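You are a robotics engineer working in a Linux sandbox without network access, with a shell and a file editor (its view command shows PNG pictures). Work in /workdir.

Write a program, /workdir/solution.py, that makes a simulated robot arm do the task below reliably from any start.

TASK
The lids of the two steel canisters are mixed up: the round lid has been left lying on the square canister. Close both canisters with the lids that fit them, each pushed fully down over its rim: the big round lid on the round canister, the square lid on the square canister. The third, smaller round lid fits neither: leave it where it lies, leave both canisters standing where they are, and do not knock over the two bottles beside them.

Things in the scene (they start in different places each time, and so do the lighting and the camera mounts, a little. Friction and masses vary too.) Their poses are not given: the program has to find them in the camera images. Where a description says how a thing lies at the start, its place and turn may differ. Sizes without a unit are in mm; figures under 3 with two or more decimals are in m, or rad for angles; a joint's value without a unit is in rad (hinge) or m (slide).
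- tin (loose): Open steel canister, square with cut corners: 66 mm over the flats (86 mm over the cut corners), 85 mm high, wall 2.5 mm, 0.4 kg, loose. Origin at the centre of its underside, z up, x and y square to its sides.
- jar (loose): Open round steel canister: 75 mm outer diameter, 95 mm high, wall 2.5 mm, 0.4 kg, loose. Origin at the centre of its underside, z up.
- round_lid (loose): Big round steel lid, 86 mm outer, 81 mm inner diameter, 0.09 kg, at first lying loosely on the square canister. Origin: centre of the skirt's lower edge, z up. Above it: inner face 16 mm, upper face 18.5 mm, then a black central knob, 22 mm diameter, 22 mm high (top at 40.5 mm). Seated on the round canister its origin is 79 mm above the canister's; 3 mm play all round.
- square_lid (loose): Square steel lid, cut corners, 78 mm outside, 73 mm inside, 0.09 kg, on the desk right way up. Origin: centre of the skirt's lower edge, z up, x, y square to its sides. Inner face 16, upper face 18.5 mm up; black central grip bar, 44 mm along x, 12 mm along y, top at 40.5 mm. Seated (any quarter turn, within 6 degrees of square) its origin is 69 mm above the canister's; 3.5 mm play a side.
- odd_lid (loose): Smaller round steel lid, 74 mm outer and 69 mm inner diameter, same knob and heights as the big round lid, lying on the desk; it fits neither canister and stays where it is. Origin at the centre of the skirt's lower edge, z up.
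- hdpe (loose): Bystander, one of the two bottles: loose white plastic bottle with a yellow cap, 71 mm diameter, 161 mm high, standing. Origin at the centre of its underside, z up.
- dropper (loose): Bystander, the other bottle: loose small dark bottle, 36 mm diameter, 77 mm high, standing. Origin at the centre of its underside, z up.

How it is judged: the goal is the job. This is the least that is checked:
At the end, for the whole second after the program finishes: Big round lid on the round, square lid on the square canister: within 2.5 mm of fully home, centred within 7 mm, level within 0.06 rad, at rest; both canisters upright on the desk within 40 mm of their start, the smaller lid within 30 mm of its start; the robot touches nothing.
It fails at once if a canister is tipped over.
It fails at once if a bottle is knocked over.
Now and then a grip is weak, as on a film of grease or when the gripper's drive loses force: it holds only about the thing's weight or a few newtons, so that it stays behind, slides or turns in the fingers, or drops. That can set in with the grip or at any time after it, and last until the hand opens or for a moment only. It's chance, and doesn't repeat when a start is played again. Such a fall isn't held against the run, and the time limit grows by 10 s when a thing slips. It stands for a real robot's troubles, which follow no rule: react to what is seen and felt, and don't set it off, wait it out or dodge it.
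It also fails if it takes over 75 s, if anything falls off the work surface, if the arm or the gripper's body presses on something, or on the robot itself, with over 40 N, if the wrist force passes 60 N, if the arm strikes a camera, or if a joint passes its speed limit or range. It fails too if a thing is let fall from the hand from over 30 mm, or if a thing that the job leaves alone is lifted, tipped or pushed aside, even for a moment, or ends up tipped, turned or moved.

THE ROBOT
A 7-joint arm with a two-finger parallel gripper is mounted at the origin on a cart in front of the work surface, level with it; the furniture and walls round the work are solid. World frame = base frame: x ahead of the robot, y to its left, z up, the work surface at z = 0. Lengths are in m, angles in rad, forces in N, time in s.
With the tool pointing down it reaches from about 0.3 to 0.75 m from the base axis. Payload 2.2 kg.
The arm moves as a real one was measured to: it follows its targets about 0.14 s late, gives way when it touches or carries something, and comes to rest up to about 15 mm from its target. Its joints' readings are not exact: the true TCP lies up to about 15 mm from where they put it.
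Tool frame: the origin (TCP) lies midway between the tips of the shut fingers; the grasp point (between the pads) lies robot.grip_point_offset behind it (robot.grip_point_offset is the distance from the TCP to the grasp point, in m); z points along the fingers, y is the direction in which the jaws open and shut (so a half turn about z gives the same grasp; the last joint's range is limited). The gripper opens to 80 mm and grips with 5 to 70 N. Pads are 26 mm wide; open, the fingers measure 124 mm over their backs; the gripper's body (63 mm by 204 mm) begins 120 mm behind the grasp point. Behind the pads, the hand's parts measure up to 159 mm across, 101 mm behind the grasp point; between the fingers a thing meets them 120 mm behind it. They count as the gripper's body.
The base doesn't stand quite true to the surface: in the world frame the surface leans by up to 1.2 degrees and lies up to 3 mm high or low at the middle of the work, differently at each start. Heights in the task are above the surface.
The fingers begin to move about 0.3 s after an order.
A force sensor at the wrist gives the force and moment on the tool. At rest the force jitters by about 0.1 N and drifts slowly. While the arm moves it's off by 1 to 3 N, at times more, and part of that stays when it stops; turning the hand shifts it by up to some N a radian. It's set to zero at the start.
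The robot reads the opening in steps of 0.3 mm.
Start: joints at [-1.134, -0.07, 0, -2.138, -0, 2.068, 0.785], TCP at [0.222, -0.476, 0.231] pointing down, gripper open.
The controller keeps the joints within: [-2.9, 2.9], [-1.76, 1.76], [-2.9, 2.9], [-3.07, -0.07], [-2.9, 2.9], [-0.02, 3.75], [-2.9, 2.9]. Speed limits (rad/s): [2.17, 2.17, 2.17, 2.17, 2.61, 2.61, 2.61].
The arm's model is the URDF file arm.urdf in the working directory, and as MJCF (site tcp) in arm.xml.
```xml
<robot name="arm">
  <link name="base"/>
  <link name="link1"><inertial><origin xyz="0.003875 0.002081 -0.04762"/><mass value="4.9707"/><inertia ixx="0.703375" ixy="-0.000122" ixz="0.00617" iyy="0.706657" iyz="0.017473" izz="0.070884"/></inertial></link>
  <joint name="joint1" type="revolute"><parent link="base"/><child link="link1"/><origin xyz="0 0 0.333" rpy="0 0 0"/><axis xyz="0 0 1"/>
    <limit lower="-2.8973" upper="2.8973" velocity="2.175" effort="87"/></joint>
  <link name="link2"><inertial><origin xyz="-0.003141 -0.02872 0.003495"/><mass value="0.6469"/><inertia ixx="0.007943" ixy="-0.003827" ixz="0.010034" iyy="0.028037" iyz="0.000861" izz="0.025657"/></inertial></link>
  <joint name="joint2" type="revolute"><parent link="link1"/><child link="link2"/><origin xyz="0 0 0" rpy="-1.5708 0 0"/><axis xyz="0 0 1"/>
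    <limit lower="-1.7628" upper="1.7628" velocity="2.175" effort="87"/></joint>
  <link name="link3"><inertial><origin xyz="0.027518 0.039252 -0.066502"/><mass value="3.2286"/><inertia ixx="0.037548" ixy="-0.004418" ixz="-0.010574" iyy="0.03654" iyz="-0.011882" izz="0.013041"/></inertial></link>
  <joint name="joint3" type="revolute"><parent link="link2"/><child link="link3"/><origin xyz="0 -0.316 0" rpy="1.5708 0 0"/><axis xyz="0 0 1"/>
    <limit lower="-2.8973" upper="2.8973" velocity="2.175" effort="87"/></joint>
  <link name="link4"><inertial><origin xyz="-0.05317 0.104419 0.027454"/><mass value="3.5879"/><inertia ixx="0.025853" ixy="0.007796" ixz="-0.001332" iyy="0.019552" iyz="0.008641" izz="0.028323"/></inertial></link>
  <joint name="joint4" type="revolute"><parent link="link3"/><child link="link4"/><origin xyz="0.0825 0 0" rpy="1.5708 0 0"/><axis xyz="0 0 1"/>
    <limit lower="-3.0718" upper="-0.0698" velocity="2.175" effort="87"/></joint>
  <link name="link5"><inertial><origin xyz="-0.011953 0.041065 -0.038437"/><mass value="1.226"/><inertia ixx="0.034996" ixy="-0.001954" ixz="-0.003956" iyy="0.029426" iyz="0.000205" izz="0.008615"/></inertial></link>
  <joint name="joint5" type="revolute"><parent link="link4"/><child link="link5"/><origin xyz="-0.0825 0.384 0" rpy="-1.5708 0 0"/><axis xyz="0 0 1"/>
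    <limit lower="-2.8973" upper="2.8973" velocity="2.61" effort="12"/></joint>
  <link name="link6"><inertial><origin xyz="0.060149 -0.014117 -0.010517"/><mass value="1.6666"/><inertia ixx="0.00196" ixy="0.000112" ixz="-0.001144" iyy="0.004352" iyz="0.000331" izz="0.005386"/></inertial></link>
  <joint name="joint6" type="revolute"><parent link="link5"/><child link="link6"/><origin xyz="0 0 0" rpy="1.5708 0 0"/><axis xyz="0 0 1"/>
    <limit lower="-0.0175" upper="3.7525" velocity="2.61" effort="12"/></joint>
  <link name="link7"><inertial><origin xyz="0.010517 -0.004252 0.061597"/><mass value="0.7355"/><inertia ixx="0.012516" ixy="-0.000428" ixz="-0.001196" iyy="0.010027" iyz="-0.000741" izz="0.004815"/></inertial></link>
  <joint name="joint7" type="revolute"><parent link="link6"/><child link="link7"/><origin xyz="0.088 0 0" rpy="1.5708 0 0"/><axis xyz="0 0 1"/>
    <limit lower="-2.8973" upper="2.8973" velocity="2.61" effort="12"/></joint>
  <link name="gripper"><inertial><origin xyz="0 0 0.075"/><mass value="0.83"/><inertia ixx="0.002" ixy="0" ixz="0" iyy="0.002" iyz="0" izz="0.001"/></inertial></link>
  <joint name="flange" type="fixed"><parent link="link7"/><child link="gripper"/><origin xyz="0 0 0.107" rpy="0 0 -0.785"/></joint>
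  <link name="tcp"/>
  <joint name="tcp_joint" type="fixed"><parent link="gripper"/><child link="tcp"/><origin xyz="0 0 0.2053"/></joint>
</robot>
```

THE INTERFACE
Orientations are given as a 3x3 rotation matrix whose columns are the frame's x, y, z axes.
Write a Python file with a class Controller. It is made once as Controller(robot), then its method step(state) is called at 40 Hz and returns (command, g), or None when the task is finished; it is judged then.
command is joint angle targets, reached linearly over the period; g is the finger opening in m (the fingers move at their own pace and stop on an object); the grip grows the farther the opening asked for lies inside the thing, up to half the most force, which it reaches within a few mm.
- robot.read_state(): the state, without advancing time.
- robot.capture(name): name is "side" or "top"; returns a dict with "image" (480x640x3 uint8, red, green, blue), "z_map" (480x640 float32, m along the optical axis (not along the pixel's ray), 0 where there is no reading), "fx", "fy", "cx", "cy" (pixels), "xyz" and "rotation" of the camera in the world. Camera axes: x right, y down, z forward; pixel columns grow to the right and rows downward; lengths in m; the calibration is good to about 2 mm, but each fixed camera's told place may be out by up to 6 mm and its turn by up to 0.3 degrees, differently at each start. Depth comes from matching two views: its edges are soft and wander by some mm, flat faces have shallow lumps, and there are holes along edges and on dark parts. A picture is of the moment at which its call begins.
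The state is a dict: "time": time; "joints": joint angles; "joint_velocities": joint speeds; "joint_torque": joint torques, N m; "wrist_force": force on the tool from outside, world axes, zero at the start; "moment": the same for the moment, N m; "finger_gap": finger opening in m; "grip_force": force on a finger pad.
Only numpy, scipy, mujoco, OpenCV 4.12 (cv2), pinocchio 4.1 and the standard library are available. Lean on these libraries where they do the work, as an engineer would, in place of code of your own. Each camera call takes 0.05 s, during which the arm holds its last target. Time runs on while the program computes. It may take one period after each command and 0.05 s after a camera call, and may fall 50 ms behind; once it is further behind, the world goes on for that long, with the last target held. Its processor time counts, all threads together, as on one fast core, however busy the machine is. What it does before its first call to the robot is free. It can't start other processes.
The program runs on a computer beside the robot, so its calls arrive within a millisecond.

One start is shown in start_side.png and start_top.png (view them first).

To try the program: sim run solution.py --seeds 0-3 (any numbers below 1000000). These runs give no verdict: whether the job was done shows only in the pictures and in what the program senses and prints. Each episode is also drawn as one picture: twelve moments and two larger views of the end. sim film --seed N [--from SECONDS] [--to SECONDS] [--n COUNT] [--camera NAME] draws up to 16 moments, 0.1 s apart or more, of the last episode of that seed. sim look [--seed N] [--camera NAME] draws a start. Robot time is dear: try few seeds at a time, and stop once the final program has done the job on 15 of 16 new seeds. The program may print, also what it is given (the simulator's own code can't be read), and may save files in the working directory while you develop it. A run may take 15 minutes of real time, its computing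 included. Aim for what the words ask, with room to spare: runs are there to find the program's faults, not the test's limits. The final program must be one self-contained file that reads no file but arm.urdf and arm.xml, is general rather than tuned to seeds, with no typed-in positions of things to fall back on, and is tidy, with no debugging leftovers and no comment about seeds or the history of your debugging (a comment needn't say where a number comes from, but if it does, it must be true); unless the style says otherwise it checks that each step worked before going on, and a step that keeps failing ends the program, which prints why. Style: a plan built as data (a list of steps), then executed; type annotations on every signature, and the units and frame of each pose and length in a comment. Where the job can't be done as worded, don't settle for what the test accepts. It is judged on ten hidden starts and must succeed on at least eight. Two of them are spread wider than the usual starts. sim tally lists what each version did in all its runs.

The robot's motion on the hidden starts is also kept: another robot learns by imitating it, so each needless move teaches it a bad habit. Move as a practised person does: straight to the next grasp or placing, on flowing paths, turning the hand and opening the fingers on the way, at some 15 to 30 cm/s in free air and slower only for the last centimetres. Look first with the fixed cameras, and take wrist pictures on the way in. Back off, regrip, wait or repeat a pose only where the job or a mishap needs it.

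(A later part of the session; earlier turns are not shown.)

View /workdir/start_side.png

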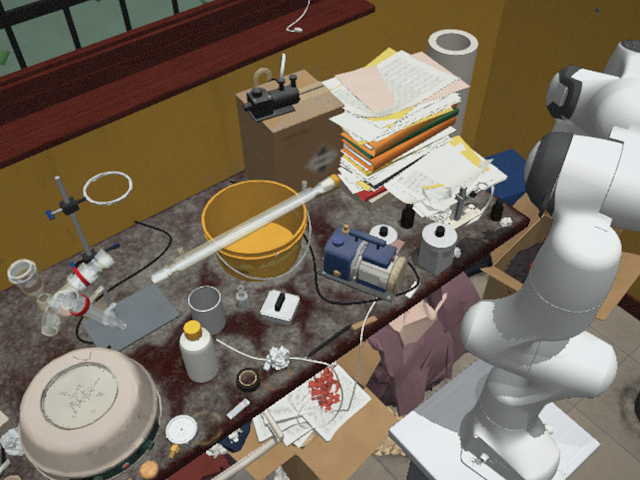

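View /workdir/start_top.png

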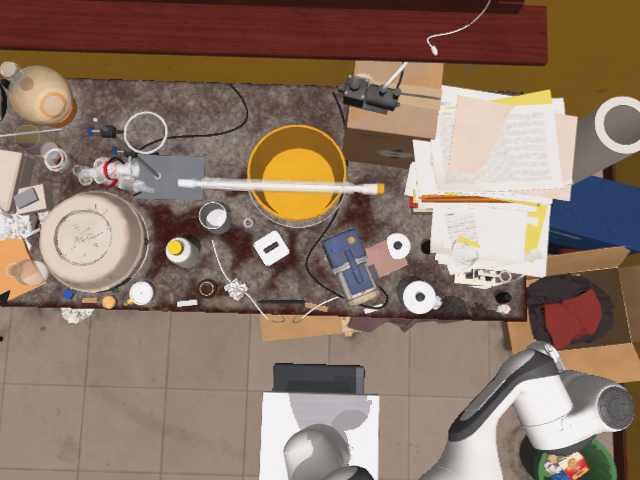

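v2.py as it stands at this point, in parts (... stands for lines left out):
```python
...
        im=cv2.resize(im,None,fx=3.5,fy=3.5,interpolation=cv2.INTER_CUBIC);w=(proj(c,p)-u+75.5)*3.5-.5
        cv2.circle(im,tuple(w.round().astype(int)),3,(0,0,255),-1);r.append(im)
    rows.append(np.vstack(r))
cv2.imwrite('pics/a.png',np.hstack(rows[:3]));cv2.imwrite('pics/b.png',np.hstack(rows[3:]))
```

```bash
cd /workdir; cat > solution.py <<'E'
"""Put the big round lid on the round canister and the square lid on the square one.

Neither the cameras' places nor the joint readings are good to the lids' 3 mm of play, so one
Kalman filter estimates their errors together with the poses of the things. It is fed by
matching outlines to image edges: the things, the dark cap on the wrist, the fingers and the
carried lid. The arm looks on its way down, corrects as it goes and seats each lid by feel.

Units are m, rad, s and N; image coordinates are in px. A pose is a 4x4 matrix and is in the
world frame unless a comment says otherwise.
"""
from __future__ import annotations

import copy
import itertools
from collections import Counter, deque
from dataclasses import dataclass, field
from enum import Enum, auto
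from typing import Any, Callable, Generator, Iterable, Sequence

import cv2
import mujoco
import numpy as np
from scipy import ndimage
from scipy.spatial.transform import Rotation

cv2.setNumThreads(1)

Array = np.ndarray
State = dict[str, Any]
Command = tuple[Array, float]  # joint targets (rad), finger opening (m)
Motion = Generator[Command, None, Any]

PERIOD = 0.025  # s


# ---------------------------------------------------------------- geometry

def pose(xyz: Sequence[float] = (0, 0, 0), turn: Sequence[float] = (0, 0, 0)) -> Array:
    """Pose from a position (m) and a rotation vector (rad), both in the parent frame."""
    matrix = np.eye(4)
    matrix[:3, :3] = cv2.Rodrigues(np.array(turn, float))[0]
    matrix[:3, 3] = xyz
    return matrix


def inverse(frame: Array) -> Array:
    """Inverse of a pose."""
    matrix = np.eye(4)
    matrix[:3, :3] = frame[:3, :3].T
    matrix[:3, 3] = -frame[:3, :3].T @ frame[:3, 3]
    return matrix


def apply(frame: Array, points: Array) -> Array:
    """Points (m) given in `frame`, expressed in that frame's parent."""
    return points @ frame[:3, :3].T + frame[:3, 3]


def rotation_vector(matrix: Array) -> Array:
    """Rotation vector (rad) of a 3x3 rotation."""
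    return Rotation.from_matrix(matrix).as_rotvec()


def circle(radius: float) -> Array:
    """Polygon (m, xy, anticlockwise) for a circle about the origin."""
    angles = np.linspace(0, 2 * np.pi, 40, endpoint=False)
    return radius * np.c_[np.cos(angles), np.sin(angles)]


def rectangle(length: float, width: float) -> Array:
    """Polygon (m, xy, anticlockwise) for a rectangle about the origin, its length along x."""
    return np.array([[1, 1], [-1, 1], [-1, -1], [1, -1]]) * [length / 2, width / 2]


def cut_square(flats: float, corners: float) -> Array:
    """Polygon (m, xy, anticlockwise) for a square measured over its flats and cut corners."""
    a, b = flats / 2, corners / np.sqrt(2) - flats / 2
    return np.array([[a, b], [b, a], [-b, a], [-a, b], [-a, -b], [-b, -a], [b, -a], [a, -b]])


def prism(polygon: Array, *heights: float) -> Array:
    """Vertices (m) of an xy polygon repeated at each z height (m)."""
    return np.vstack([np.c_[polygon, np.full(len(polygon), z)] for z in heights])


def smoothstep(t: Array) -> Array:
    """Ease from 0 to 1 as t goes from 0 to 1."""
    t = np.clip(t, 0, 1)
    return t * t * (3 - 2 * t)


# ---------------------------------------------------------------- the things and the hand

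@dataclass(frozen=True, eq=False)
class Canister:
    name: str
    rim: Array  # m, own frame: xy polygon along the middle of the wall
    height: float  # m, own frame: z of the rim
    turns: Array  # rad about own z: turns at which its lid is offered to it


@dataclass(frozen=True, eq=False)
class Lid:
    name: str
    face: Array  # m, own frame: xy polygon of the upper face
    handle: Array  # m, own frame: xy polygon of the knob or bar
    grips: tuple[tuple[float, float], ...]  # (hand's turn about own z in rad, width held in m)
    canister: Canister


Thing = Canister | Lid

LID_INNER, LID_FACE, LID_TOP = 0.016, 0.0185, 0.0405  # m, z in a lid's frame
ANY_TURN, QUARTER_TURNS = np.radians(np.arange(0, 360, 15)), np.radians([0, 90, 180, 270])
JAR = Canister("round canister", circle(0.03625), 0.095, ANY_TURN)
TIN = Canister("square canister", cut_square(0.0635, 0.0835), 0.085, QUARTER_TURNS)
ROUND_LID = Lid("round lid", circle(0.043), circle(0.011),
                tuple((turn, 0.022) for turn in ANY_TURN), JAR)
SQUARE_LID = Lid("square lid", cut_square(0.078, 0.098), rectangle(0.044, 0.012),
                 ((0.0, 0.012), (np.pi, 0.012)), TIN)
THINGS = (JAR, TIN, ROUND_LID, SQUARE_LID)

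# Hand shapes and joint offsets were fitted to pictures of the arm.
# m: distance behind the tip, and the finger's thickness there
FINGER_PROFILE = ((0.0, 0.0017), (0.02, 0.0132), (0.04, 0.022), (0.06, 0.029), (0.075, 0.0325))
FINGER_HALF_WIDTH = 0.0124  # m, along the tool's x
CAP_POSE = pose((0.0867, 0.0715, -0.0004), (-0.005, 0, -0.193))  # wrist cap, in link 6's frame
CAP_RING = prism(circle(1.0), 0.0)[:, [0, 2, 1]] * [0.035, 0, 0.0337]  # m, cap frame (y is out)
JOINT_OFFSETS = np.array([4.1, -4.4, 8.7, 3.2, 0.0, -1.3, -2.0]) * 1e-3  # rad, true minus read
HAND_BODY = prism(rectangle(0.063, 0.204), -0.135, -0.205)  # m, tool frame


def finger(gap: float, side: int) -> Array:
    """Vertices (m, tool frame) of the finger on the +y or -y side, at an opening `gap` (m)."""
    inner = [(0.0, 0.0), (FINGER_PROFILE[-1][0], 0.0)]
    return np.array([(x, side * (gap / 2 + thickness), -back)
                     for back, thickness in (*inner, *FINGER_PROFILE)
                     for x in (FINGER_HALF_WIDTH, -FINGER_HALF_WIDTH)])


def hand_points(gap: float) -> Array:
    """Points (m, tool frame) on the fingers, the gripper's body and the wrist, for clearance."""
    body = [(x, y, -0.139) for x in (-0.032, 0.0, 0.032) for y in np.linspace(-0.102, 0.102, 9)]
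    return np.vstack([finger(gap, 1)[4:], finger(gap, -1)[4:], body,
                      prism(rectangle(0.03, gap + 0.079), -0.1, -0.12),
                      prism(circle(0.06)[::4], -0.2), prism(circle(0.09)[::4], -0.25)])


# ---------------------------------------------------------------- the arm

class Arm:
    """Kinematics, and a tracking loop around the arm's soft, sticky joint controller."""

    # The arm's own impedance and friction, estimated from a logged motion.
    JOINT_STIFFNESS = np.diag([40.0, 30, 50, 25, 35, 25, 10])  # N m/rad
    JOINT_DAMPING = np.diag([4.0, 6, 5, 5, 3, 2, 1])  # N m s/rad
    TCP_STIFFNESS = np.array([400.0, 400, 400, 15, 15, 15])  # N/m, then N m/rad
    TCP_DAMPING = np.array([37.0, 37, 37, 2, 2, 2])  # N s/m, then N m s/rad
    FRICTION = np.array([0.5, 1.3, 0.45, 0.9, 0.4, 0.37, 0.37])  # N m

    def __init__(self) -> None:
        self.model = mujoco.MjModel.from_xml_path("arm.xml")
        self.data = mujoco.MjData(self.model)
        self.wrist = self.model.body("link6").id
        self.low, self.high = self.model.jnt_range.T  # rad
        self.integral = np.zeros(7)  # rad

    def tool(self, joints: Array) -> Array:
        """Pose of the TCP."""
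        self.data.qpos[:] = joints
        mujoco.mj_kinematics(self.model, self.data)
        matrix = np.eye(4)
        matrix[:3, :3], matrix[:3, 3] = self.data.site_xmat[0].reshape(3, 3), self.data.site_xpos[0]
        return matrix

    def cap(self, joints: Array) -> Array:
        """Pose of the dark cap on top of the wrist."""
        self.tool(joints)
        link = np.eye(4)
        link[:3, :3], link[:3, 3] = self.data.xmat[self.wrist].reshape(3, 3), self.data.xpos[self.wrist]
        return link @ CAP_POSE

    def skeleton(self, joints: Array) -> Array:
        """Points (m, world) along the links from the shoulder to the TCP."""
        tip = self.tool(joints)[:3, 3]
        nodes = np.vstack([self.data.xpos[1:], tip])
        return np.vstack([np.linspace(a, b, 6) for a, b in itertools.pairwise(nodes)])

    def jacobian(self) -> Array:
        """TCP Jacobian (world axes, linear rows first) at the joints last passed to `tool`."""
        mujoco.mj_comPos(self.model, self.data)
        jacobian = np.zeros((6, 7))
        mujoco.mj_jacSite(self.model, self.data, jacobian[:3], jacobian[3:], 0)
        return jacobian

    def solve(self, goal: Array, joints: Array, rounds: int, unswivel: float = 0.0) -> Array:
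        """Joints near `joints` that put the TCP at `goal`; `unswivel` draws joint 3 to zero."""
        for _ in range(rounds):
            now = self.tool(joints)
            jacobian = self.jacobian()
            drift = np.eye(7)[2] * -unswivel * joints[2]
            error = np.r_[goal[:3, 3] - now[:3, 3], rotation_vector(goal[:3, :3] @ now[:3, :3].T)]
            joints = joints + drift + jacobian.T @ np.linalg.solve(
                jacobian @ jacobian.T + 1e-5 * np.eye(6), error - jacobian @ drift)
        return joints

    def track(self, state: State, reference: Array) -> Array:
        """Joint targets that follow `reference`: the joints wanted now and in 3 more periods."""
        speeds = np.diff(reference, axis=0) / PERIOD
        speed, acceleration = (speeds[1] + speeds[2]) / 2, (speeds[2] - speeds[0]) / (2 * PERIOD)
        error = reference[0] - state["joints"]
        self.integral = np.clip(self.integral + 5.0 * PERIOD * error, -0.04, 0.04)
        self.tool(state["joints"])
        jacobian, inertia = self.jacobian(), np.zeros(7)
        mujoco.mj_makeM(self.model, self.data)
        mujoco.mj_mulM(self.model, self.data, inertia, acceleration)
        stiffness = self.JOINT_STIFFNESS + jacobian.T * self.TCP_STIFFNESS @ jacobian
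        damping = self.JOINT_DAMPING + jacobian.T * self.TCP_DAMPING @ jacobian
        torque = inertia + damping @ speed + 0.7 * self.FRICTION * np.tanh((speed + 3 * error) / 0.02)
        feedback = 1.2 * error + 0.04 * (speeds[0] - state["joint_velocities"]) + self.integral
        target = reference[2] + feedback + np.linalg.solve(stiffness, torque)
        return np.clip(target, self.low + 0.03, self.high - 0.03)


# ---------------------------------------------------------------- pictures and outlines

WORK_LOW, WORK_HIGH = np.array([0.2, -0.65]), np.array([0.9, 0.65])  # m, world xy: the reach ahead


class Look(Enum):
    """How the picture changes across an outline."""
    STEP = auto()  # brighter or darker outside
    DARK = auto()  # dark inside
    RIDGE = auto()  # a thin bright line
    OCHRE = auto()  # the fingers' colour inside


@dataclass
class Part:
    """A convex piece of a body, whose outline shows in a picture."""
    vertices: Array  # m, body frame
    look: Look
    span: tuple[float, float] = (-np.inf, np.inf)  # m, body frame: the z range that is used
    hidden_by: Sequence[Array] = ()  # vertices (m, body frame) of convex pieces in front of it


class View:
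    """One picture, with the arm's readings at that moment."""

    def __init__(self, robot: Any, name: str) -> None:
        state, shot = robot.read_state(), robot.capture(name)
        self.name, self.joints, self.gap = name, state["joints"], state["finger_gap"]
        colour = cv2.GaussianBlur(shot["image"].astype(np.float32), (0, 0), 0.6)
        self.grey = cv2.cvtColor(colour, cv2.COLOR_RGB2GRAY)
        self.ochre = colour[..., 1] - colour[..., 2]
        self.depth = shot["z_map"]  # m, along the optical axis
        self.focal, self.centre = np.array([shot["fx"], shot["fy"]]), np.array([shot["cx"], shot["cy"]])
        self.told = np.eye(4)  # the camera's pose as it is told
        self.told[:3, :3], self.told[:3, 3] = shot["rotation"], shot["xyz"]

    def project(self, points: Array) -> Array:
        """Pixels of points (m, camera frame)."""
        return points[..., :2] / points[..., 2:] * self.focal + self.centre

    def cloud(self) -> Array:
        """A point (m, camera frame) for each pixel, at the camera itself where depth is missing."""
        pixels = np.dstack(np.mgrid[:self.depth.shape[0], :self.depth.shape[1]][::-1])
        return np.dstack([(pixels - self.centre) / self.focal * self.depth[..., None], self.depth])

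    @staticmethod
    def sample(image: Array, pixels: Array, mode: int = cv2.INTER_LINEAR) -> Array:
        """Values of an image at a 2D array of pixels; zero outside it."""
        return cv2.remap(image, pixels.astype(np.float32), None, mode)

    def outline(self, part: Part, body: Array) -> tuple[Array, Array, int]:
        """Visible outline points (m, body frame), their outward image normals, and how many
        points the whole outline has. `body` is the body's pose in the camera frame."""
        corners = self.project(apply(body, part.vertices))
        hull = cv2.convexHull(corners.astype(np.float32), returnPoints=False)[:, 0]
        hull = np.r_[hull, hull[0]]
        sides = np.diff(corners[hull], axis=0)
        lengths = np.linalg.norm(sides, axis=1)
        arc = np.r_[0, np.cumsum(lengths)]
        stations = np.arange(0.7, arc[-1], 1.5)
        points = np.column_stack([np.interp(stations, arc, axis) for axis in part.vertices[hull].T])
        side = np.searchsorted(arc, stations) - 1
        normals = sides[side, ::-1] * [1, -1] / lengths[side, None]
        seen = apply(body, points)
        pixels = self.project(seen)
        used = (points[:, 2] > part.span[0]) & (points[:, 2] < part.span[1])
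        depth = self.sample(self.depth, pixels[None], cv2.INTER_NEAREST)[0]
        visible = used & ((depth == 0) | (depth > seen[:, 2] - 0.06))
        visible &= np.all((pixels > 3) & (pixels < np.array(self.depth.shape[::-1]) - 4), axis=1)
        for vertices in part.hidden_by:
            cover = cv2.convexHull(self.project(apply(body, vertices)).astype(np.float32))
            visible &= [cv2.pointPolygonTest(cover, tuple(pixel), True) < -1.5 for pixel in pixels]
        return points[visible], normals[visible], int(used.sum())

    def edge_strength(self, look: Look, pixels: Array, normals: Array, offsets: Array) -> Array:
        """Strength of the expected edge (1 is just clear) at offsets (px, 0.25 apart) along
        each normal."""
        image = self.ochre if look is Look.OCHRE else self.grey
        profile = self.sample(image, pixels[:, None] + normals[:, None] * offsets[:, None])
        if look is Look.RIDGE:
            strength = (profile - np.maximum(np.roll(profile, 6, 1), np.roll(profile, -6, 1))) / 6
        else:
            rise = np.roll(profile, -2, 1) - np.roll(profile, 2, 1)
            strength = {Look.STEP: abs(rise) / 6, Look.DARK: rise / 10, Look.OCHRE: -rise / 7}[look]
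        return np.maximum(strength, 0)


def parts_of(thing: Thing, camera: str, covers: Sequence[Array] = ()) -> list[Part]:
    """The outlines of a thing; `covers` are convex pieces (m, its frame) in front of it."""
    if isinstance(thing, Canister):
        return [Part(prism(thing.rim, thing.height), Look.RIDGE, hidden_by=covers)]
    handle = prism(thing.handle, LID_FACE, LID_TOP)
    parts = [Part(prism(thing.face, LID_FACE), Look.STEP, hidden_by=[handle, *covers]),
             Part(handle, Look.DARK, hidden_by=covers)]
    if camera == "side":
        parts.append(Part(prism(thing.face, 0.0, LID_FACE), Look.STEP, (-1, LID_FACE - 0.002), covers))
    return parts


# ---------------------------------------------------------------- what the robot believes

@dataclass
class Match:
    """How well an outline met a picture."""
    visible: float = 0.0  # share of the outline in sight
    quality: float = 0.0  # share of the part in sight that lies on an edge


class Belief:
    """Kalman filter over joint offsets, camera errors, the desk's plane and the things' poses.

    A thing's state is a small shift (m) and turn (rad) in the frame of its anchor pose. The
    anchor is in the world frame, or in the tool frame for the lid being carried.
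    """

    JOINTS = slice(0, 7)  # rad, true minus read
    SLACK = slice(7, 10)  # m, world: TCP error that the joint offsets do not explain
    CAMERA = {"top": slice(10, 16), "side": slice(16, 22)}  # m and rad, camera frame
    DESK = slice(22, 25)  # height (m, world z) in the middle of the work, slopes along x and y
    SLOT = {thing.name: slice(25 + 6 * i, 31 + 6 * i) for i, thing in enumerate(THINGS)}

    def __init__(self, arm: Arm) -> None:
        self.arm = arm
        camera = [0.0035] * 3 + [0.003] * 3
        spread = np.r_[[0.004] * 7, [0.0005] * 3, camera, camera, 0.003, 0.012, 0.012,
                       np.zeros(6 * len(THINGS))]
        self.x, self.cov = np.zeros(len(spread)), np.diag(spread ** 2)
        self.x[self.JOINTS] = JOINT_OFFSETS
        self.anchors: dict[Thing, Array] = {}
        self.carried: Lid | None = None

    def clone(self) -> Belief:
        other = copy.copy(self)
        other.x, other.cov, other.anchors = self.x.copy(), self.cov.copy(), dict(self.anchors)
        return other

    def camera(self, x: Array, view: View) -> Array:
        """Pose of a view's camera under the state x."""
        error = x[self.CAMERA[view.name]]
        return view.told @ pose(error[:3], error[3:])

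    def tool(self, x: Array, joints: Array) -> Array:
        """True pose of the TCP for these joint readings under the state x."""
        matrix = self.arm.tool(joints + x[self.JOINTS])
        matrix[:3, 3] += x[self.SLACK]
        return matrix

    def local(self, x: Array, thing: Thing) -> Array:
        """Pose of a thing under the state x: in the tool frame if carried, else in the world."""
        error = x[self.SLOT[thing.name]]
        return self.anchors[thing] @ pose(error[:3], error[3:])

    def where(self, thing: Thing) -> Array:
        """Best estimate of `local`."""
        return self.local(self.x, thing)

    def placed(self, x: Array, thing: Thing, joints: Array) -> Array:
        """World pose of a thing, carried or not, under the state x."""
        local = self.local(x, thing)
        return self.tool(x, joints) @ local if thing is self.carried else local

    def desk(self, x: Array, xy: Array) -> Array:
        """Height (m, world z) of the desk at world xy (m) under the state x."""
        return x[self.DESK][0] + (xy - (WORK_LOW + WORK_HIGH) / 2) @ x[self.DESK][1:]

    def joints_for(self, goal: Array, near: Array) -> Array:
        """Joint readings close to `near` at which the true TCP is at the pose `goal`."""
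        offsets = self.x[self.JOINTS]
        return self.arm.solve(pose(-self.x[self.SLACK]) @ goal, near + offsets, 2) - offsets

    def linearise(self, function: Callable[[Array], Array]) -> tuple[Array, Array]:
        """Value of a function of the state, and its derivatives along a last axis."""
        value, nudge = function(self.x), 1e-4
        slopes = [function(self.x + nudge * unit) - value for unit in np.eye(len(self.x))]
        return value, np.stack(slopes, axis=-1) / nudge

    def gain(self, slopes: Array, noise: Array) -> Array:
        """Kalman gain for measurements with these state derivatives and this covariance."""
        return np.linalg.solve(slopes @ self.cov @ slopes.T + noise, slopes @ self.cov).T

    def constrain(self, residual: Callable[[Array], Array], noise: Array) -> None:
        """Learn that a function of the state is zero, give or take the covariance `noise`."""
        value, slopes = self.linearise(residual)
        gain = self.gain(slopes, noise)
        self.x, self.cov = self.x - gain @ value, self.cov - gain @ slopes @ self.cov

    def loosen(self, slot: slice, spread: Sequence[float]) -> None:
        """Allow for a part of the state having changed by about `spread`."""
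        self.cov[slot, slot] += np.diag(np.square(spread))

    def assume(self, thing: Thing, anchor: Array, spread: Sequence[float]) -> None:
        """Start afresh on a thing, at a world pose known to `spread` (m and rad, its frame)."""
        slot = self.SLOT[thing.name]
        self.anchors[thing] = anchor
        self.x[slot] = self.cov[slot] = self.cov[:, slot] = 0
        self.loosen(slot, spread)

    def rest(self, thing: Thing, height: float) -> None:
        """Learn that a thing lies level, with its origin `height` (m) above the desk."""
        def residual(x: Array) -> Array:
            frame = self.local(x, thing)
            return np.r_[frame[2, 3] - self.desk(x, frame[:2, 3]) - height,
                         frame[:2, 2] + x[self.DESK][1:]]
        self.constrain(residual, np.diag(np.square([0.0004, 0.004, 0.004])))

    def hand_over(self, lid: Lid, joints: Array) -> None:
        """Move a lid's state from the world frame to the tool frame, or back if it is carried."""
        def moved(x: Array) -> Array:
            tool = self.tool(x, joints)
            return (tool if self.carried else inverse(tool)) @ self.local(x, lid)

        anchor, slopes = self.linearise(moved)
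        change = np.einsum("ij,jkn->ikn", inverse(anchor), slopes)
        slot, transfer = self.SLOT[lid.name], np.eye(len(self.x))
        transfer[slot] = np.vstack([change[:3, 3], change[2, 1], change[0, 2], change[1, 0]])
        self.cov = transfer @ self.cov @ transfer.T
        self.x[slot], self.anchors[lid] = 0, anchor
        self.carried = None if self.carried else lid

    def loosen_in_hand(self, spread: Sequence[float]) -> None:
        """Allow for the carried lid moving by `spread` (m, rad; tool axes) about the TCP."""
        frame = inverse(self.where(self.carried))
        axes = frame[:3, :3]
        effect = np.block([[axes, np.cross(frame[:3, 3], axes.T).T], [np.zeros((3, 3)), axes]])
        slot = self.SLOT[self.carried.name]
        self.cov[slot, slot] += effect * np.square(spread) @ effect.T

    def pinch(self, lid: Lid, joints: Array) -> None:
        """Learn that the shut pads have centred a lid's handle and squared it up."""
        def residual(x: Array) -> Array:
            frame = self.local(x, lid)
            middle = apply(frame, np.array([0, 0, (LID_FACE + LID_TOP) / 2]))
            return np.array([middle[1], frame[1, 2], frame[1, 0] if lid is SQUARE_LID else 0.0])

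        self.hand_over(lid, joints)
        self.loosen_in_hand([0.0007, 0.003, 0.0005, 0.05, 0.015, 0.1])
        self.constrain(residual, np.diag(np.square([0.0003, 0.005, 0.005])))

    def see_desk(self, view: View) -> None:
        """Learn the desk's plane from the bare patches of a depth picture."""
        cloud = view.cloud()[::2, ::2]
        world = apply(self.camera(self.x, view), cloud)
        inside = np.all((world[..., :2] > WORK_LOW) & (world[..., :2] < WORK_HIGH), axis=-1)
        inside &= cloud[..., 2] > 0
        basis = np.dstack([np.ones(inside.shape), world[..., :2]])
        height = cv2.medianBlur(world[..., 2].astype(np.float32), 3)
        plane = np.zeros(3)
        for band in (0.025, 0.015, 0.01, 0.009):
            bare = ndimage.binary_erosion(inside & (abs(height - basis @ plane) < band), iterations=2)
            plane = np.linalg.lstsq(basis[bare], world[bare, 2], rcond=None)[0]
        cells = np.floor(world[bare, :2] / 0.07) @ [1000, 1]
        patches = np.array([cloud[bare][cells == cell].mean(axis=0)
                            for cell, count in Counter(cells).items() if count >= 25])

        def residual(x: Array) -> Array:
            points = apply(self.camera(x, view), patches)
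            return points[:, 2] - self.desk(x, points[:, :2])
        self.constrain(residual, 0.004 ** 2 * np.eye(len(patches)) + 0.002 ** 2)

    def see(self, view: View, body: Callable[[Array], Array], parts: Sequence[Part],
            needed: float, bias: float = 0.15, rounds: int = 2) -> Match:
        """Match a body's outlines to a picture and learn from them if the quality reaches
        `needed`. `body` gives its pose under a state; `bias` (px) is the error they share."""
        def in_camera(x: Array) -> Array:
            return inverse(self.camera(x, view)) @ body(x)

        _, frame_slopes = self.linearise(in_camera)
        x = self.x
        for turn in range(rounds):
            frame = in_camera(x)
            outlines = [view.outline(part, frame) for part in parts]
            points, normals = (np.vstack([outline[i] for outline in outlines]) for i in (0, 1))
            match = Match(len(points) / max(1, sum(outline[2] for outline in outlines)))
            if len(points) < 12:
                return match
            seen = apply(frame, points)
            moves = np.einsum("ijn,pj->pin", frame_slopes[:3], np.c_[points, np.ones(len(points))])
            flow = (moves[:, :2] - moves[:, 2:] * (seen[:, :2] / seen[:, 2:])[..., None]) \
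                * (view.focal / seen[:, 2:])[..., None]  # px per unit of state
            doubt = flow.mean(axis=0) @ self.cov @ flow.mean(axis=0).T if turn == 0 else np.zeros((2, 2))
            doubt = doubt + 0.5 ** 2 * np.eye(2)  # px^2
            reach = min(14.0, np.ceil(3.5 * np.sqrt(doubt.diagonal().max())))
            offsets = np.arange(-1.5 * reach - 4, 1.5 * reach + 4.1, 0.25)
            strength = np.vstack([
                view.edge_strength(part.look, view.project(apply(frame, own)), across, offsets)
                for part, (own, across, _) in zip(parts, outlines) if len(own)])
            found, misses = find_edges(strength, offsets, normals, doubt, reach)
            if found.sum() < 10:
                return match
            slopes = np.einsum("pi,pin->pn", normals, flow)[found]
            misses = misses[found] + slopes @ (x - self.x)
            shared = bias ** 2 * normals[found] @ normals[found].T
            left = np.zeros(len(misses))
            for _ in range(3):
                gain = self.gain(slopes, shared + np.diag(0.6 ** 2 * (1 + (left / 0.4) ** 2)))
                left = misses - slopes @ gain @ misses
            x = self.x + gain @ misses
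            match.quality = float(np.sum(abs(left) < 0.7)) / len(points)
        if match.quality >= needed:
            self.x, self.cov = x, self.cov - gain @ slopes @ self.cov
        return match

    def see_cap(self, view: View) -> Match:
        """Look for the wrist cap. From the side only its near edge is a true outline."""
        far_edge = []
        if view.name == "side":
            eye = (inverse(self.arm.cap(view.joints)) @ view.told)[:3, 3] * [1, 0, 1]
            far_edge = [CAP_RING[CAP_RING @ eye / np.linalg.norm(eye) < -0.01]]
        return self.see(view, lambda x: self.arm.cap(view.joints + x[self.JOINTS]),
                        [Part(CAP_RING, Look.DARK, hidden_by=far_edge)], needed=0.6)

    def hand_covers(self, view: View, thing: Thing) -> list[Array]:
        """The hand's pieces, and the carried lid, as vertices (m) in a thing's frame."""
        pieces = [finger(view.gap, 1), finger(view.gap, -1), HAND_BODY]
        if self.carried and self.carried is not thing:
            pieces.append(apply(self.where(self.carried), prism(self.carried.face, 0.0, LID_FACE)))
        frame = inverse(self.placed(self.x, thing, view.joints)) @ self.tool(self.x, view.joints)
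        return [apply(frame, piece) for piece in pieces]

    def see_fingers(self, view: View) -> Match:
        """Look for the lower part of both fingers."""
        fingers, covers = [finger(view.gap, 1), finger(view.gap, -1)], [HAND_BODY]
        if self.carried:
            covers.append(apply(self.where(self.carried), prism(self.carried.handle, LID_FACE, LID_TOP)))
        parts = [Part(own, Look.OCHRE, (-0.068, 1), [other, *covers])
                 for own, other in (fingers, fingers[::-1])]
        return self.see(view, lambda x: self.tool(x, view.joints), parts, needed=0.4, bias=0.4)

    def see_thing(self, view: View, thing: Thing, needed: float = 0.5, rounds: int = 2) -> Match:
        """Look for a thing near where it is believed to be."""
        return self.see(view, lambda x: self.placed(x, thing, view.joints),
                        parts_of(thing, view.name, self.hand_covers(view, thing)), needed, rounds=rounds)

    def off_home(self, lid: Lid, joints: Array) -> Array:
        """Pose of a lid in the frame of its seated pose."""
        return inverse(self.home(lid)) @ self.placed(self.x, lid, joints)

    def home(self, lid: Lid) -> Array:
        """Pose of a lid when seated on its canister."""
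        return self.where(lid.canister) @ pose((0, 0, lid.canister.height - LID_INNER))


def find_edges(strength: Array, offsets: Array, normals: Array, doubt: Array,
               reach: float) -> tuple[Array, Array]:
    """Slide an outline by up to `reach` (px) to where it meets most edge, preferring shifts
    within the covariance `doubt`. Returns which points have an edge, and its offset (px)."""
    steps = np.arange(-reach, reach + 0.1, 0.5)
    shifts = np.array(np.meshgrid(steps, steps)).reshape(2, -1)
    columns = np.rint((normals @ shifts - offsets[0]) / 0.25).astype(int)
    support = np.take_along_axis(strength / (strength + 2), columns, axis=1).mean(axis=0)
    surprise = np.sum(shifts * np.linalg.solve(doubt, shifts), axis=0)
    expected = normals @ shifts[:, np.argmax(support - 0.006 * surprise)]
    nearby = strength * (abs(offsets - expected[:, None]) <= 1.75)
    peak, height = offsets[nearby.argmax(axis=1)], nearby.max(axis=1)
    weights = np.maximum(strength - 0.6 * height[:, None], 0) * (abs(offsets - peak[:, None]) < 1.3)
    found = (height > 1) & (abs(peak - expected) < 1.5)
    return found, weights @ offsets / (weights.sum(axis=1) + 1e-9)


# ---------------------------------------------------------------- finding things

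CELL = 0.0025  # m, grid pitch of the overhead maps
GRID = np.dstack(np.meshgrid(*(np.arange(low, high, CELL) for low, high in zip(WORK_LOW, WORK_HIGH)),
                             indexing="ij"))  # m, world xy of each cell


def polygon_kernels(polygon: Array, turn: float) -> tuple[Array, Array]:
    """Correlation kernels holding the x and y of a turned polygon's outward normals."""
    corners = polygon @ pose(turn=(0, 0, turn))[:2, :2].T / CELL
    half = int(np.linalg.norm(corners, axis=1).max()) + 2
    kernels = np.zeros((2 * half + 1, 2 * half + 1, 2), np.float32)
    sides = np.roll(corners, -1, axis=0) - corners
    cells = np.rint(corners + sides * np.linspace(0.02, 0.98, 25)[:, None, None]).astype(int) + half
    np.add.at(kernels, (cells[..., 0], cells[..., 1]), sides[:, ::-1] * [1, -1])
    kernels /= 25 * np.linalg.norm(sides, axis=1).sum()
    return kernels[..., 0], kernels[..., 1]


def overhead(belief: Belief, view: View, height: float) -> Array:
    """The picture laid onto the grid, on a plane `height` (m) above the desk."""
    points = np.dstack([GRID, belief.desk(belief.x, GRID) + height])
    return view.sample(view.grey, view.project(apply(inverse(belief.camera(belief.x, view)), points)))


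def brighter_inside(image: Array, polygon: Array, turns: Iterable[float]) -> Array:
    """For each turn (rad) and cell, from -1 to 1: how far the polygon (m) is a bright patch."""
    slope = np.gradient(image)
    scale = np.hypot(*slope) + 12
    return np.array([-sum(cv2.filter2D(axis / scale, -1, kernel)
                          for axis, kernel in zip(slope, polygon_kernels(polygon, turn)))
                     for turn in turns])


def peaks(votes: Array, turns: Array, belief: Belief, height: float, count: int) -> list[Array]:
    """Level poses, `height` (m) above the desk, at the highest peaks of the votes."""
    best = votes.max(axis=0)
    cells = np.argwhere(best == cv2.dilate(best, np.ones((15, 15), np.uint8)))
    cells = cells[np.argsort(-best[tuple(cells.T)])[:count]]
    return [pose((*GRID[i, j], belief.desk(belief.x, GRID[i, j]) + height),
                 (0, 0, turns[votes[:, i, j].argmax()])) for i, j in cells]


def lid_guesses(belief: Belief, top: View, lid: Lid, height: float, count: int) -> list[Array]:
    """Likely poses of a lid lying `height` (m) above the desk: a bright face, a dark handle."""
    turns = np.radians(np.arange(0, 180, 15) if lid is SQUARE_LID else [0])
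    face = brighter_inside(overhead(belief, top, height + LID_FACE), lid.face, turns)
    handle = brighter_inside(overhead(belief, top, height + (LID_FACE + LID_TOP) / 2), lid.handle, turns)
    return peaks(face - handle, turns, belief, height, count)


def jar_guesses(belief: Belief, views: Sequence[View]) -> list[Array]:
    """Likely poses of the round canister: a thin bright ring at rim height in both pictures."""
    ring = np.hypot(*polygon_kernels(JAR.rim, 0.0))
    votes = np.zeros(GRID.shape[:2], np.float32)
    for view in views:
        lines = cv2.morphologyEx(overhead(belief, view, JAR.height), cv2.MORPH_TOPHAT, np.ones((4, 4)))
        lines = lines / (lines + 12)
        score = cv2.filter2D(lines - cv2.blur(lines, (7, 7)), -1, ring)
        votes += (score + cv2.dilate(score, np.ones((3, 3), np.uint8))) / 2
    return peaks(votes[None], np.zeros(1), belief, 0.0, 3)


def best_guess(belief: Belief, views: Sequence[View], thing: Thing, guesses: Iterable[Array],
               height: float | None) -> Belief | None:
    """The belief after the guessed pose that matches best, or None if none matches. The thing
    rests level at `height` (m) above the desk, or lies anyhow if that is None."""
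    best, best_score = None, 0.0
    for guess in guesses:
        trial = belief.clone()
        trial.assume(thing, guess, [0.004, 0.004, 0.008, 0.12, 0.12, 0.15 * (thing in (TIN, SQUARE_LID))])
        if height is not None:
            trial.rest(thing, height)
        matches = [trial.see_thing(view, thing, 0.4, rounds=3) for view in views]
        score = sum(match.visible * match.quality for match in matches)
        in_sight = sum(match.visible for match in matches)
        if in_sight > 0.6 and score > max(best_score, 0.55 * in_sight):
            best, best_score = trial, score
            if score > 0.8 * in_sight and in_sight > 1.4:
                break
    return best
E
cat > tp.py <<'E'
import pickle,sys,time,glob,numpy as np,cv2
import solution as S
from solution import *
class Fake:
    def __init__(s,st,t,sd):s.st=st;s.c={'top':t,'side':sd}
    def read_state(s):return s.st
    def capture(s,n):return s.c[n]
def draw(b,v,img,things,sc=5,half=32):
    out=[]
    for th in things:
        if th not in b.anchors: out.append(np.zeros((2*half*sc,2*half*sc,3),np.uint8));continue
        T=inverse(b.camera(b.x,v))@b.placed(b.x,th,v.joints);c=v.project(apply(T,np.array([0,0,getattr(th,'height',.02)]))).round().astype(int)
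        im=cv2.resize(cv2.copyMakeBorder(img[...,::-1],99,99,99,99,0)[c[1]+99-half:c[1]+99+half,c[0]+99-half:c[0]+99+half],None,fx=sc,fy=sc,interpolation=cv2.INTER_CUBIC)
        for p in parts_of(th,v.name,b.hand_covers(v,th)):
            P,n,_=v.outline(p,T)
            for u in (v.project(apply(T,P))-c+half+.5)*sc-.5: cv2.circle(im,tuple(u.round().astype(int)),1,(0,0,255),-1)
        out.append(im)
    return out
if __name__=='__main__':
  old=Belief.see
  def see(s,v,*a,**k):
    m=old(s,v,*a,**k);print(f'{v.name[0]}{m.visible:.2f}/{m.quality:.2f}',end=' ');return m
  Belief.see=see;rows=[]
  for i in range(12):
    d=pickle.load(open(f'data/s{i}.pkl','rb'));r=Fake(d['st'],d['top'][0],d['side'][0]);t0=time.process_time()
    V=[View(r,'top'),View(r,'side')];b=Belief(Arm())
    for v in V:b.see_desk(v);b.see_cap(v)
    for th,h in((ROUND_LID,.085),(SQUARE_LID,0),(JAR,0)):
        print('|',end=' ');g=jar_guesses(b,V) if th is JAR else lid_guesses(b,V[0],th,h,3)
        n=best_guess(b,V,th,g,h)
        if n is None:print('FAIL',end=' ')
        else:b=n
    print('t%.2f'%(time.process_time()-t0));print('    ',(b.x[10:25]*1e3).round(1),[b.where(t)[:2,3].round(3) for t in b.anchors])
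    rows.append(np.hstack(sum([draw(b,v,r.c[v.name]['image'],(ROUND_LID,SQUARE_LID,JAR),5,26) for v in V],[])))
  cv2.imwrite('pics/a.png',np.vstack(rows[:6]));cv2.imwrite('pics/b.png',np.vstack(rows[6:]))
E
OPENBLAS_NUM_THREADS=1 python tp.py
```

View /workdir/pics/a.png

View /workdir/pics/b.png

```text
t1.00/0.78 s0.54/0.97 | t1.00/0.99 s1.00/0.68 | t1.00/0.96 s0.60/0.77 | t1.00/0.00 s1.00/0.00 t1.00/0.00 s1.00/0.17 t1.00/0.00 s1.00/0.00 FAIL t0.60
     [  1.6  -1.6  -2.2   1.4   3.2  -0.9  -1.2   1.6  -2.2  -0.7  -2.1   1.9
  -3.1 -16.1  -0.8] [array([ 0.52 , -0.233]), array([ 0.645, -0.155])]
t1.00/0.93 s0.52/1.00 | t1.00/0.98 s1.00/0.71 | t1.00/0.90 s0.94/0.77 | t0.98/0.25 s1.00/0.20 t1.00/0.24 s1.00/0.00 t1.00/0.00 s1.00/0.19 FAIL t0.55
     [ 0.   1.9  3.9 -1.6  0.9 -0.8  0.5 -2.5 -0.3  4.1  0.8  1.4 -0.9 -4.1
 12.2] [array([0.522, 0.204]), array([0.54 , 0.089])]
t1.00/0.82 s0.23/1.00 | t1.00/0.78 s1.00/0.58 t1.00/0.30 s1.00/0.21 t1.00/0.22 s1.00/0.24 | t1.00/0.99 s0.97/0.80 | t0.21/0.00 s0.02/0.00 t0.60/0.00 s0.22/0.00 t0.31/0.00 s0.00/0.00 FAIL t0.52
     [-3.1  1.4  0.3 -0.6 -1.6  2.   0.6  1.6  0.8 -2.7 -1.2 -0.2 -3.1 15.5
  2. ] [array([ 0.493, -0.298]), array([0.536, 0.094])]
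t1.00/0.75 s0.29/0.94 | t1.00/0.98 s1.00/0.59 t1.00/0.24 s1.00/0.29 t1.00/0.33 s0.98/0.38 | t1.00/0.98 s1.00/0.71 | t1.00/0.21 s1.00/0.16 t1.00/0.18 s1.00/0.00 t1.00/0.14 s1.00/0.21 FAIL t0.55
     [ 0.5 -0.  -0.9 -0.6  0.6 -1.3  1.9 -0.2  5.1  0.3  1.2  0.3  0.1 -1.
 16.5] [array([ 0.457, -0.29 ]), array([0.526, 0.144])]
t1.00/0.75 s0.40/0.95 | t1.00/1.00 s1.00/0.75 | t1.00/0.98 s0.71/0.74 | t1.00/0.00 s1.00/0.17 t1.00/0.00 s1.00/0.00 t1.00/0.00 s1.00/0.00 FAIL t0.53
     [  1.3  -2.1  -2.1   2.    0.9  -3.4  -0.8  -0.1  -1.6   1.1   1.8   2.2
  -1.7 -14.8  -1.3] [array([0.576, 0.39 ]), array([ 0.646, -0.168])]
t1.00/0.72 s0.33/1.00 | t1.00/0.99 s1.00/0.70 | t1.00/0.79 s0.61/0.65 t0.50/0.42 s0.55/0.26 t0.63/0.31 s0.76/0.28 | t1.00/0.00 s1.00/0.00 t1.00/0.00 s1.00/0.00 t1.00/0.00 s1.00/0.00 FAIL t0.58
     [-1.4  1.7  1.  -0.4  0.2  0.2  2.2 -0.1 -2.4  0.8  3.4  1.2 -1.2  4.1
 16. ] [array([0.613, 0.333]), array([ 0.587, -0.176])]
t1.00/0.80 s0.26/0.93 | t1.00/1.00 s1.00/0.79 | t0.95/0.97 s0.85/0.78 | t0.83/0.00 s0.82/0.14 t0.71/0.00 s0.65/0.00 t1.00/0.11 s0.65/0.00 FAIL t0.55
     [ -2.1   0.5   0.8  -0.1  -0.8   2.7   2.4   1.2   2.9  -1.2  -0.2  -1.5
   1.9 -11.1   3.7] [array([0.532, 0.313]), array([ 0.672, -0.154])]
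t1.00/0.79 s0.31/0.94 | t1.00/1.00 s1.00/0.63 | t1.00/1.00 s1.00/0.82 | t1.00/0.00 s1.00/0.00 t1.00/0.25 s0.47/0.00 t1.00/0.00 s0.75/0.00 FAIL t0.54
     [-2.2 -0.1  0.4 -3.1  1.3 -0.1  3.4  1.   2.3  0.   0.5  1.9 -0.4 11.5
 16. ] [array([ 0.418, -0.297]), array([0.496, 0.17 ])]
t1.00/0.74 s0.05/0.00 | t1.00/1.00 s1.00/0.74 | t1.00/0.97 s0.63/0.69 | t1.00/0.00 s0.67/0.00 t0.85/0.00 s0.54/0.00 t1.00/0.00 s0.62/0.00 FAIL t0.54
     [  1.2   1.8  -3.9  -1.1  -1.8   0.5   1.   -2.3   0.9   4.9   2.3  -0.8
  -2.5 -14.4  -7.8] [array([ 0.534, -0.205]), array([ 0.637, -0.167])]
t1.00/0.78 s0.30/1.00 | t1.00/1.00 s1.00/0.77 | t1.00/0.99 s1.00/0.86 | t1.00/0.00 s1.00/0.00 t1.00/0.19 s1.00/0.17 t1.00/0.16 s1.00/0.00 FAIL t0.55
     [-1.7  0.3  2.2 -1.   0.5  0.8 -1.1  2.9 -0.1 -2.2 -3.4  1.8 -1.1 -4.8
 -2.5] [array([0.518, 0.277]), array([0.49, 0.07])]
t1.00/0.79 s0.29/1.00 | t1.00/0.99 s1.00/0.76 | t0.95/0.92 s0.73/0.86 | t0.98/0.00 s0.85/0.00 t1.00/0.00 s0.63/0.00 t1.00/0.00 s0.77/0.00 FAIL t0.52
     [ -1.3  -1.1  -2.4  -1.2   0.8  -1.5   2.   -0.4   2.2   2.4   1.5   2.8
   0.6 -12.5   9.4] [array([0.53 , 0.295]), array([ 0.668, -0.132])]
t1.00/0.94 s0.16/0.00 | t1.00/1.00 s1.00/0.80 | t1.00/0.97 s0.63/0.77 | t0.18/0.00 s0.49/0.00 t0.38/0.00 s0.57/0.00 t0.88/0.00 s1.00/0.00 FAIL t0.54
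     [-0.9 -1.8 -1.9  3.5 -1.6 -0.2  1.4  2.1 -1.9 -2.9  3.4 -0.6 -2.2  5.6
 -5.3] [array([0.574, 0.345]), array([ 0.605, -0.185])]
```

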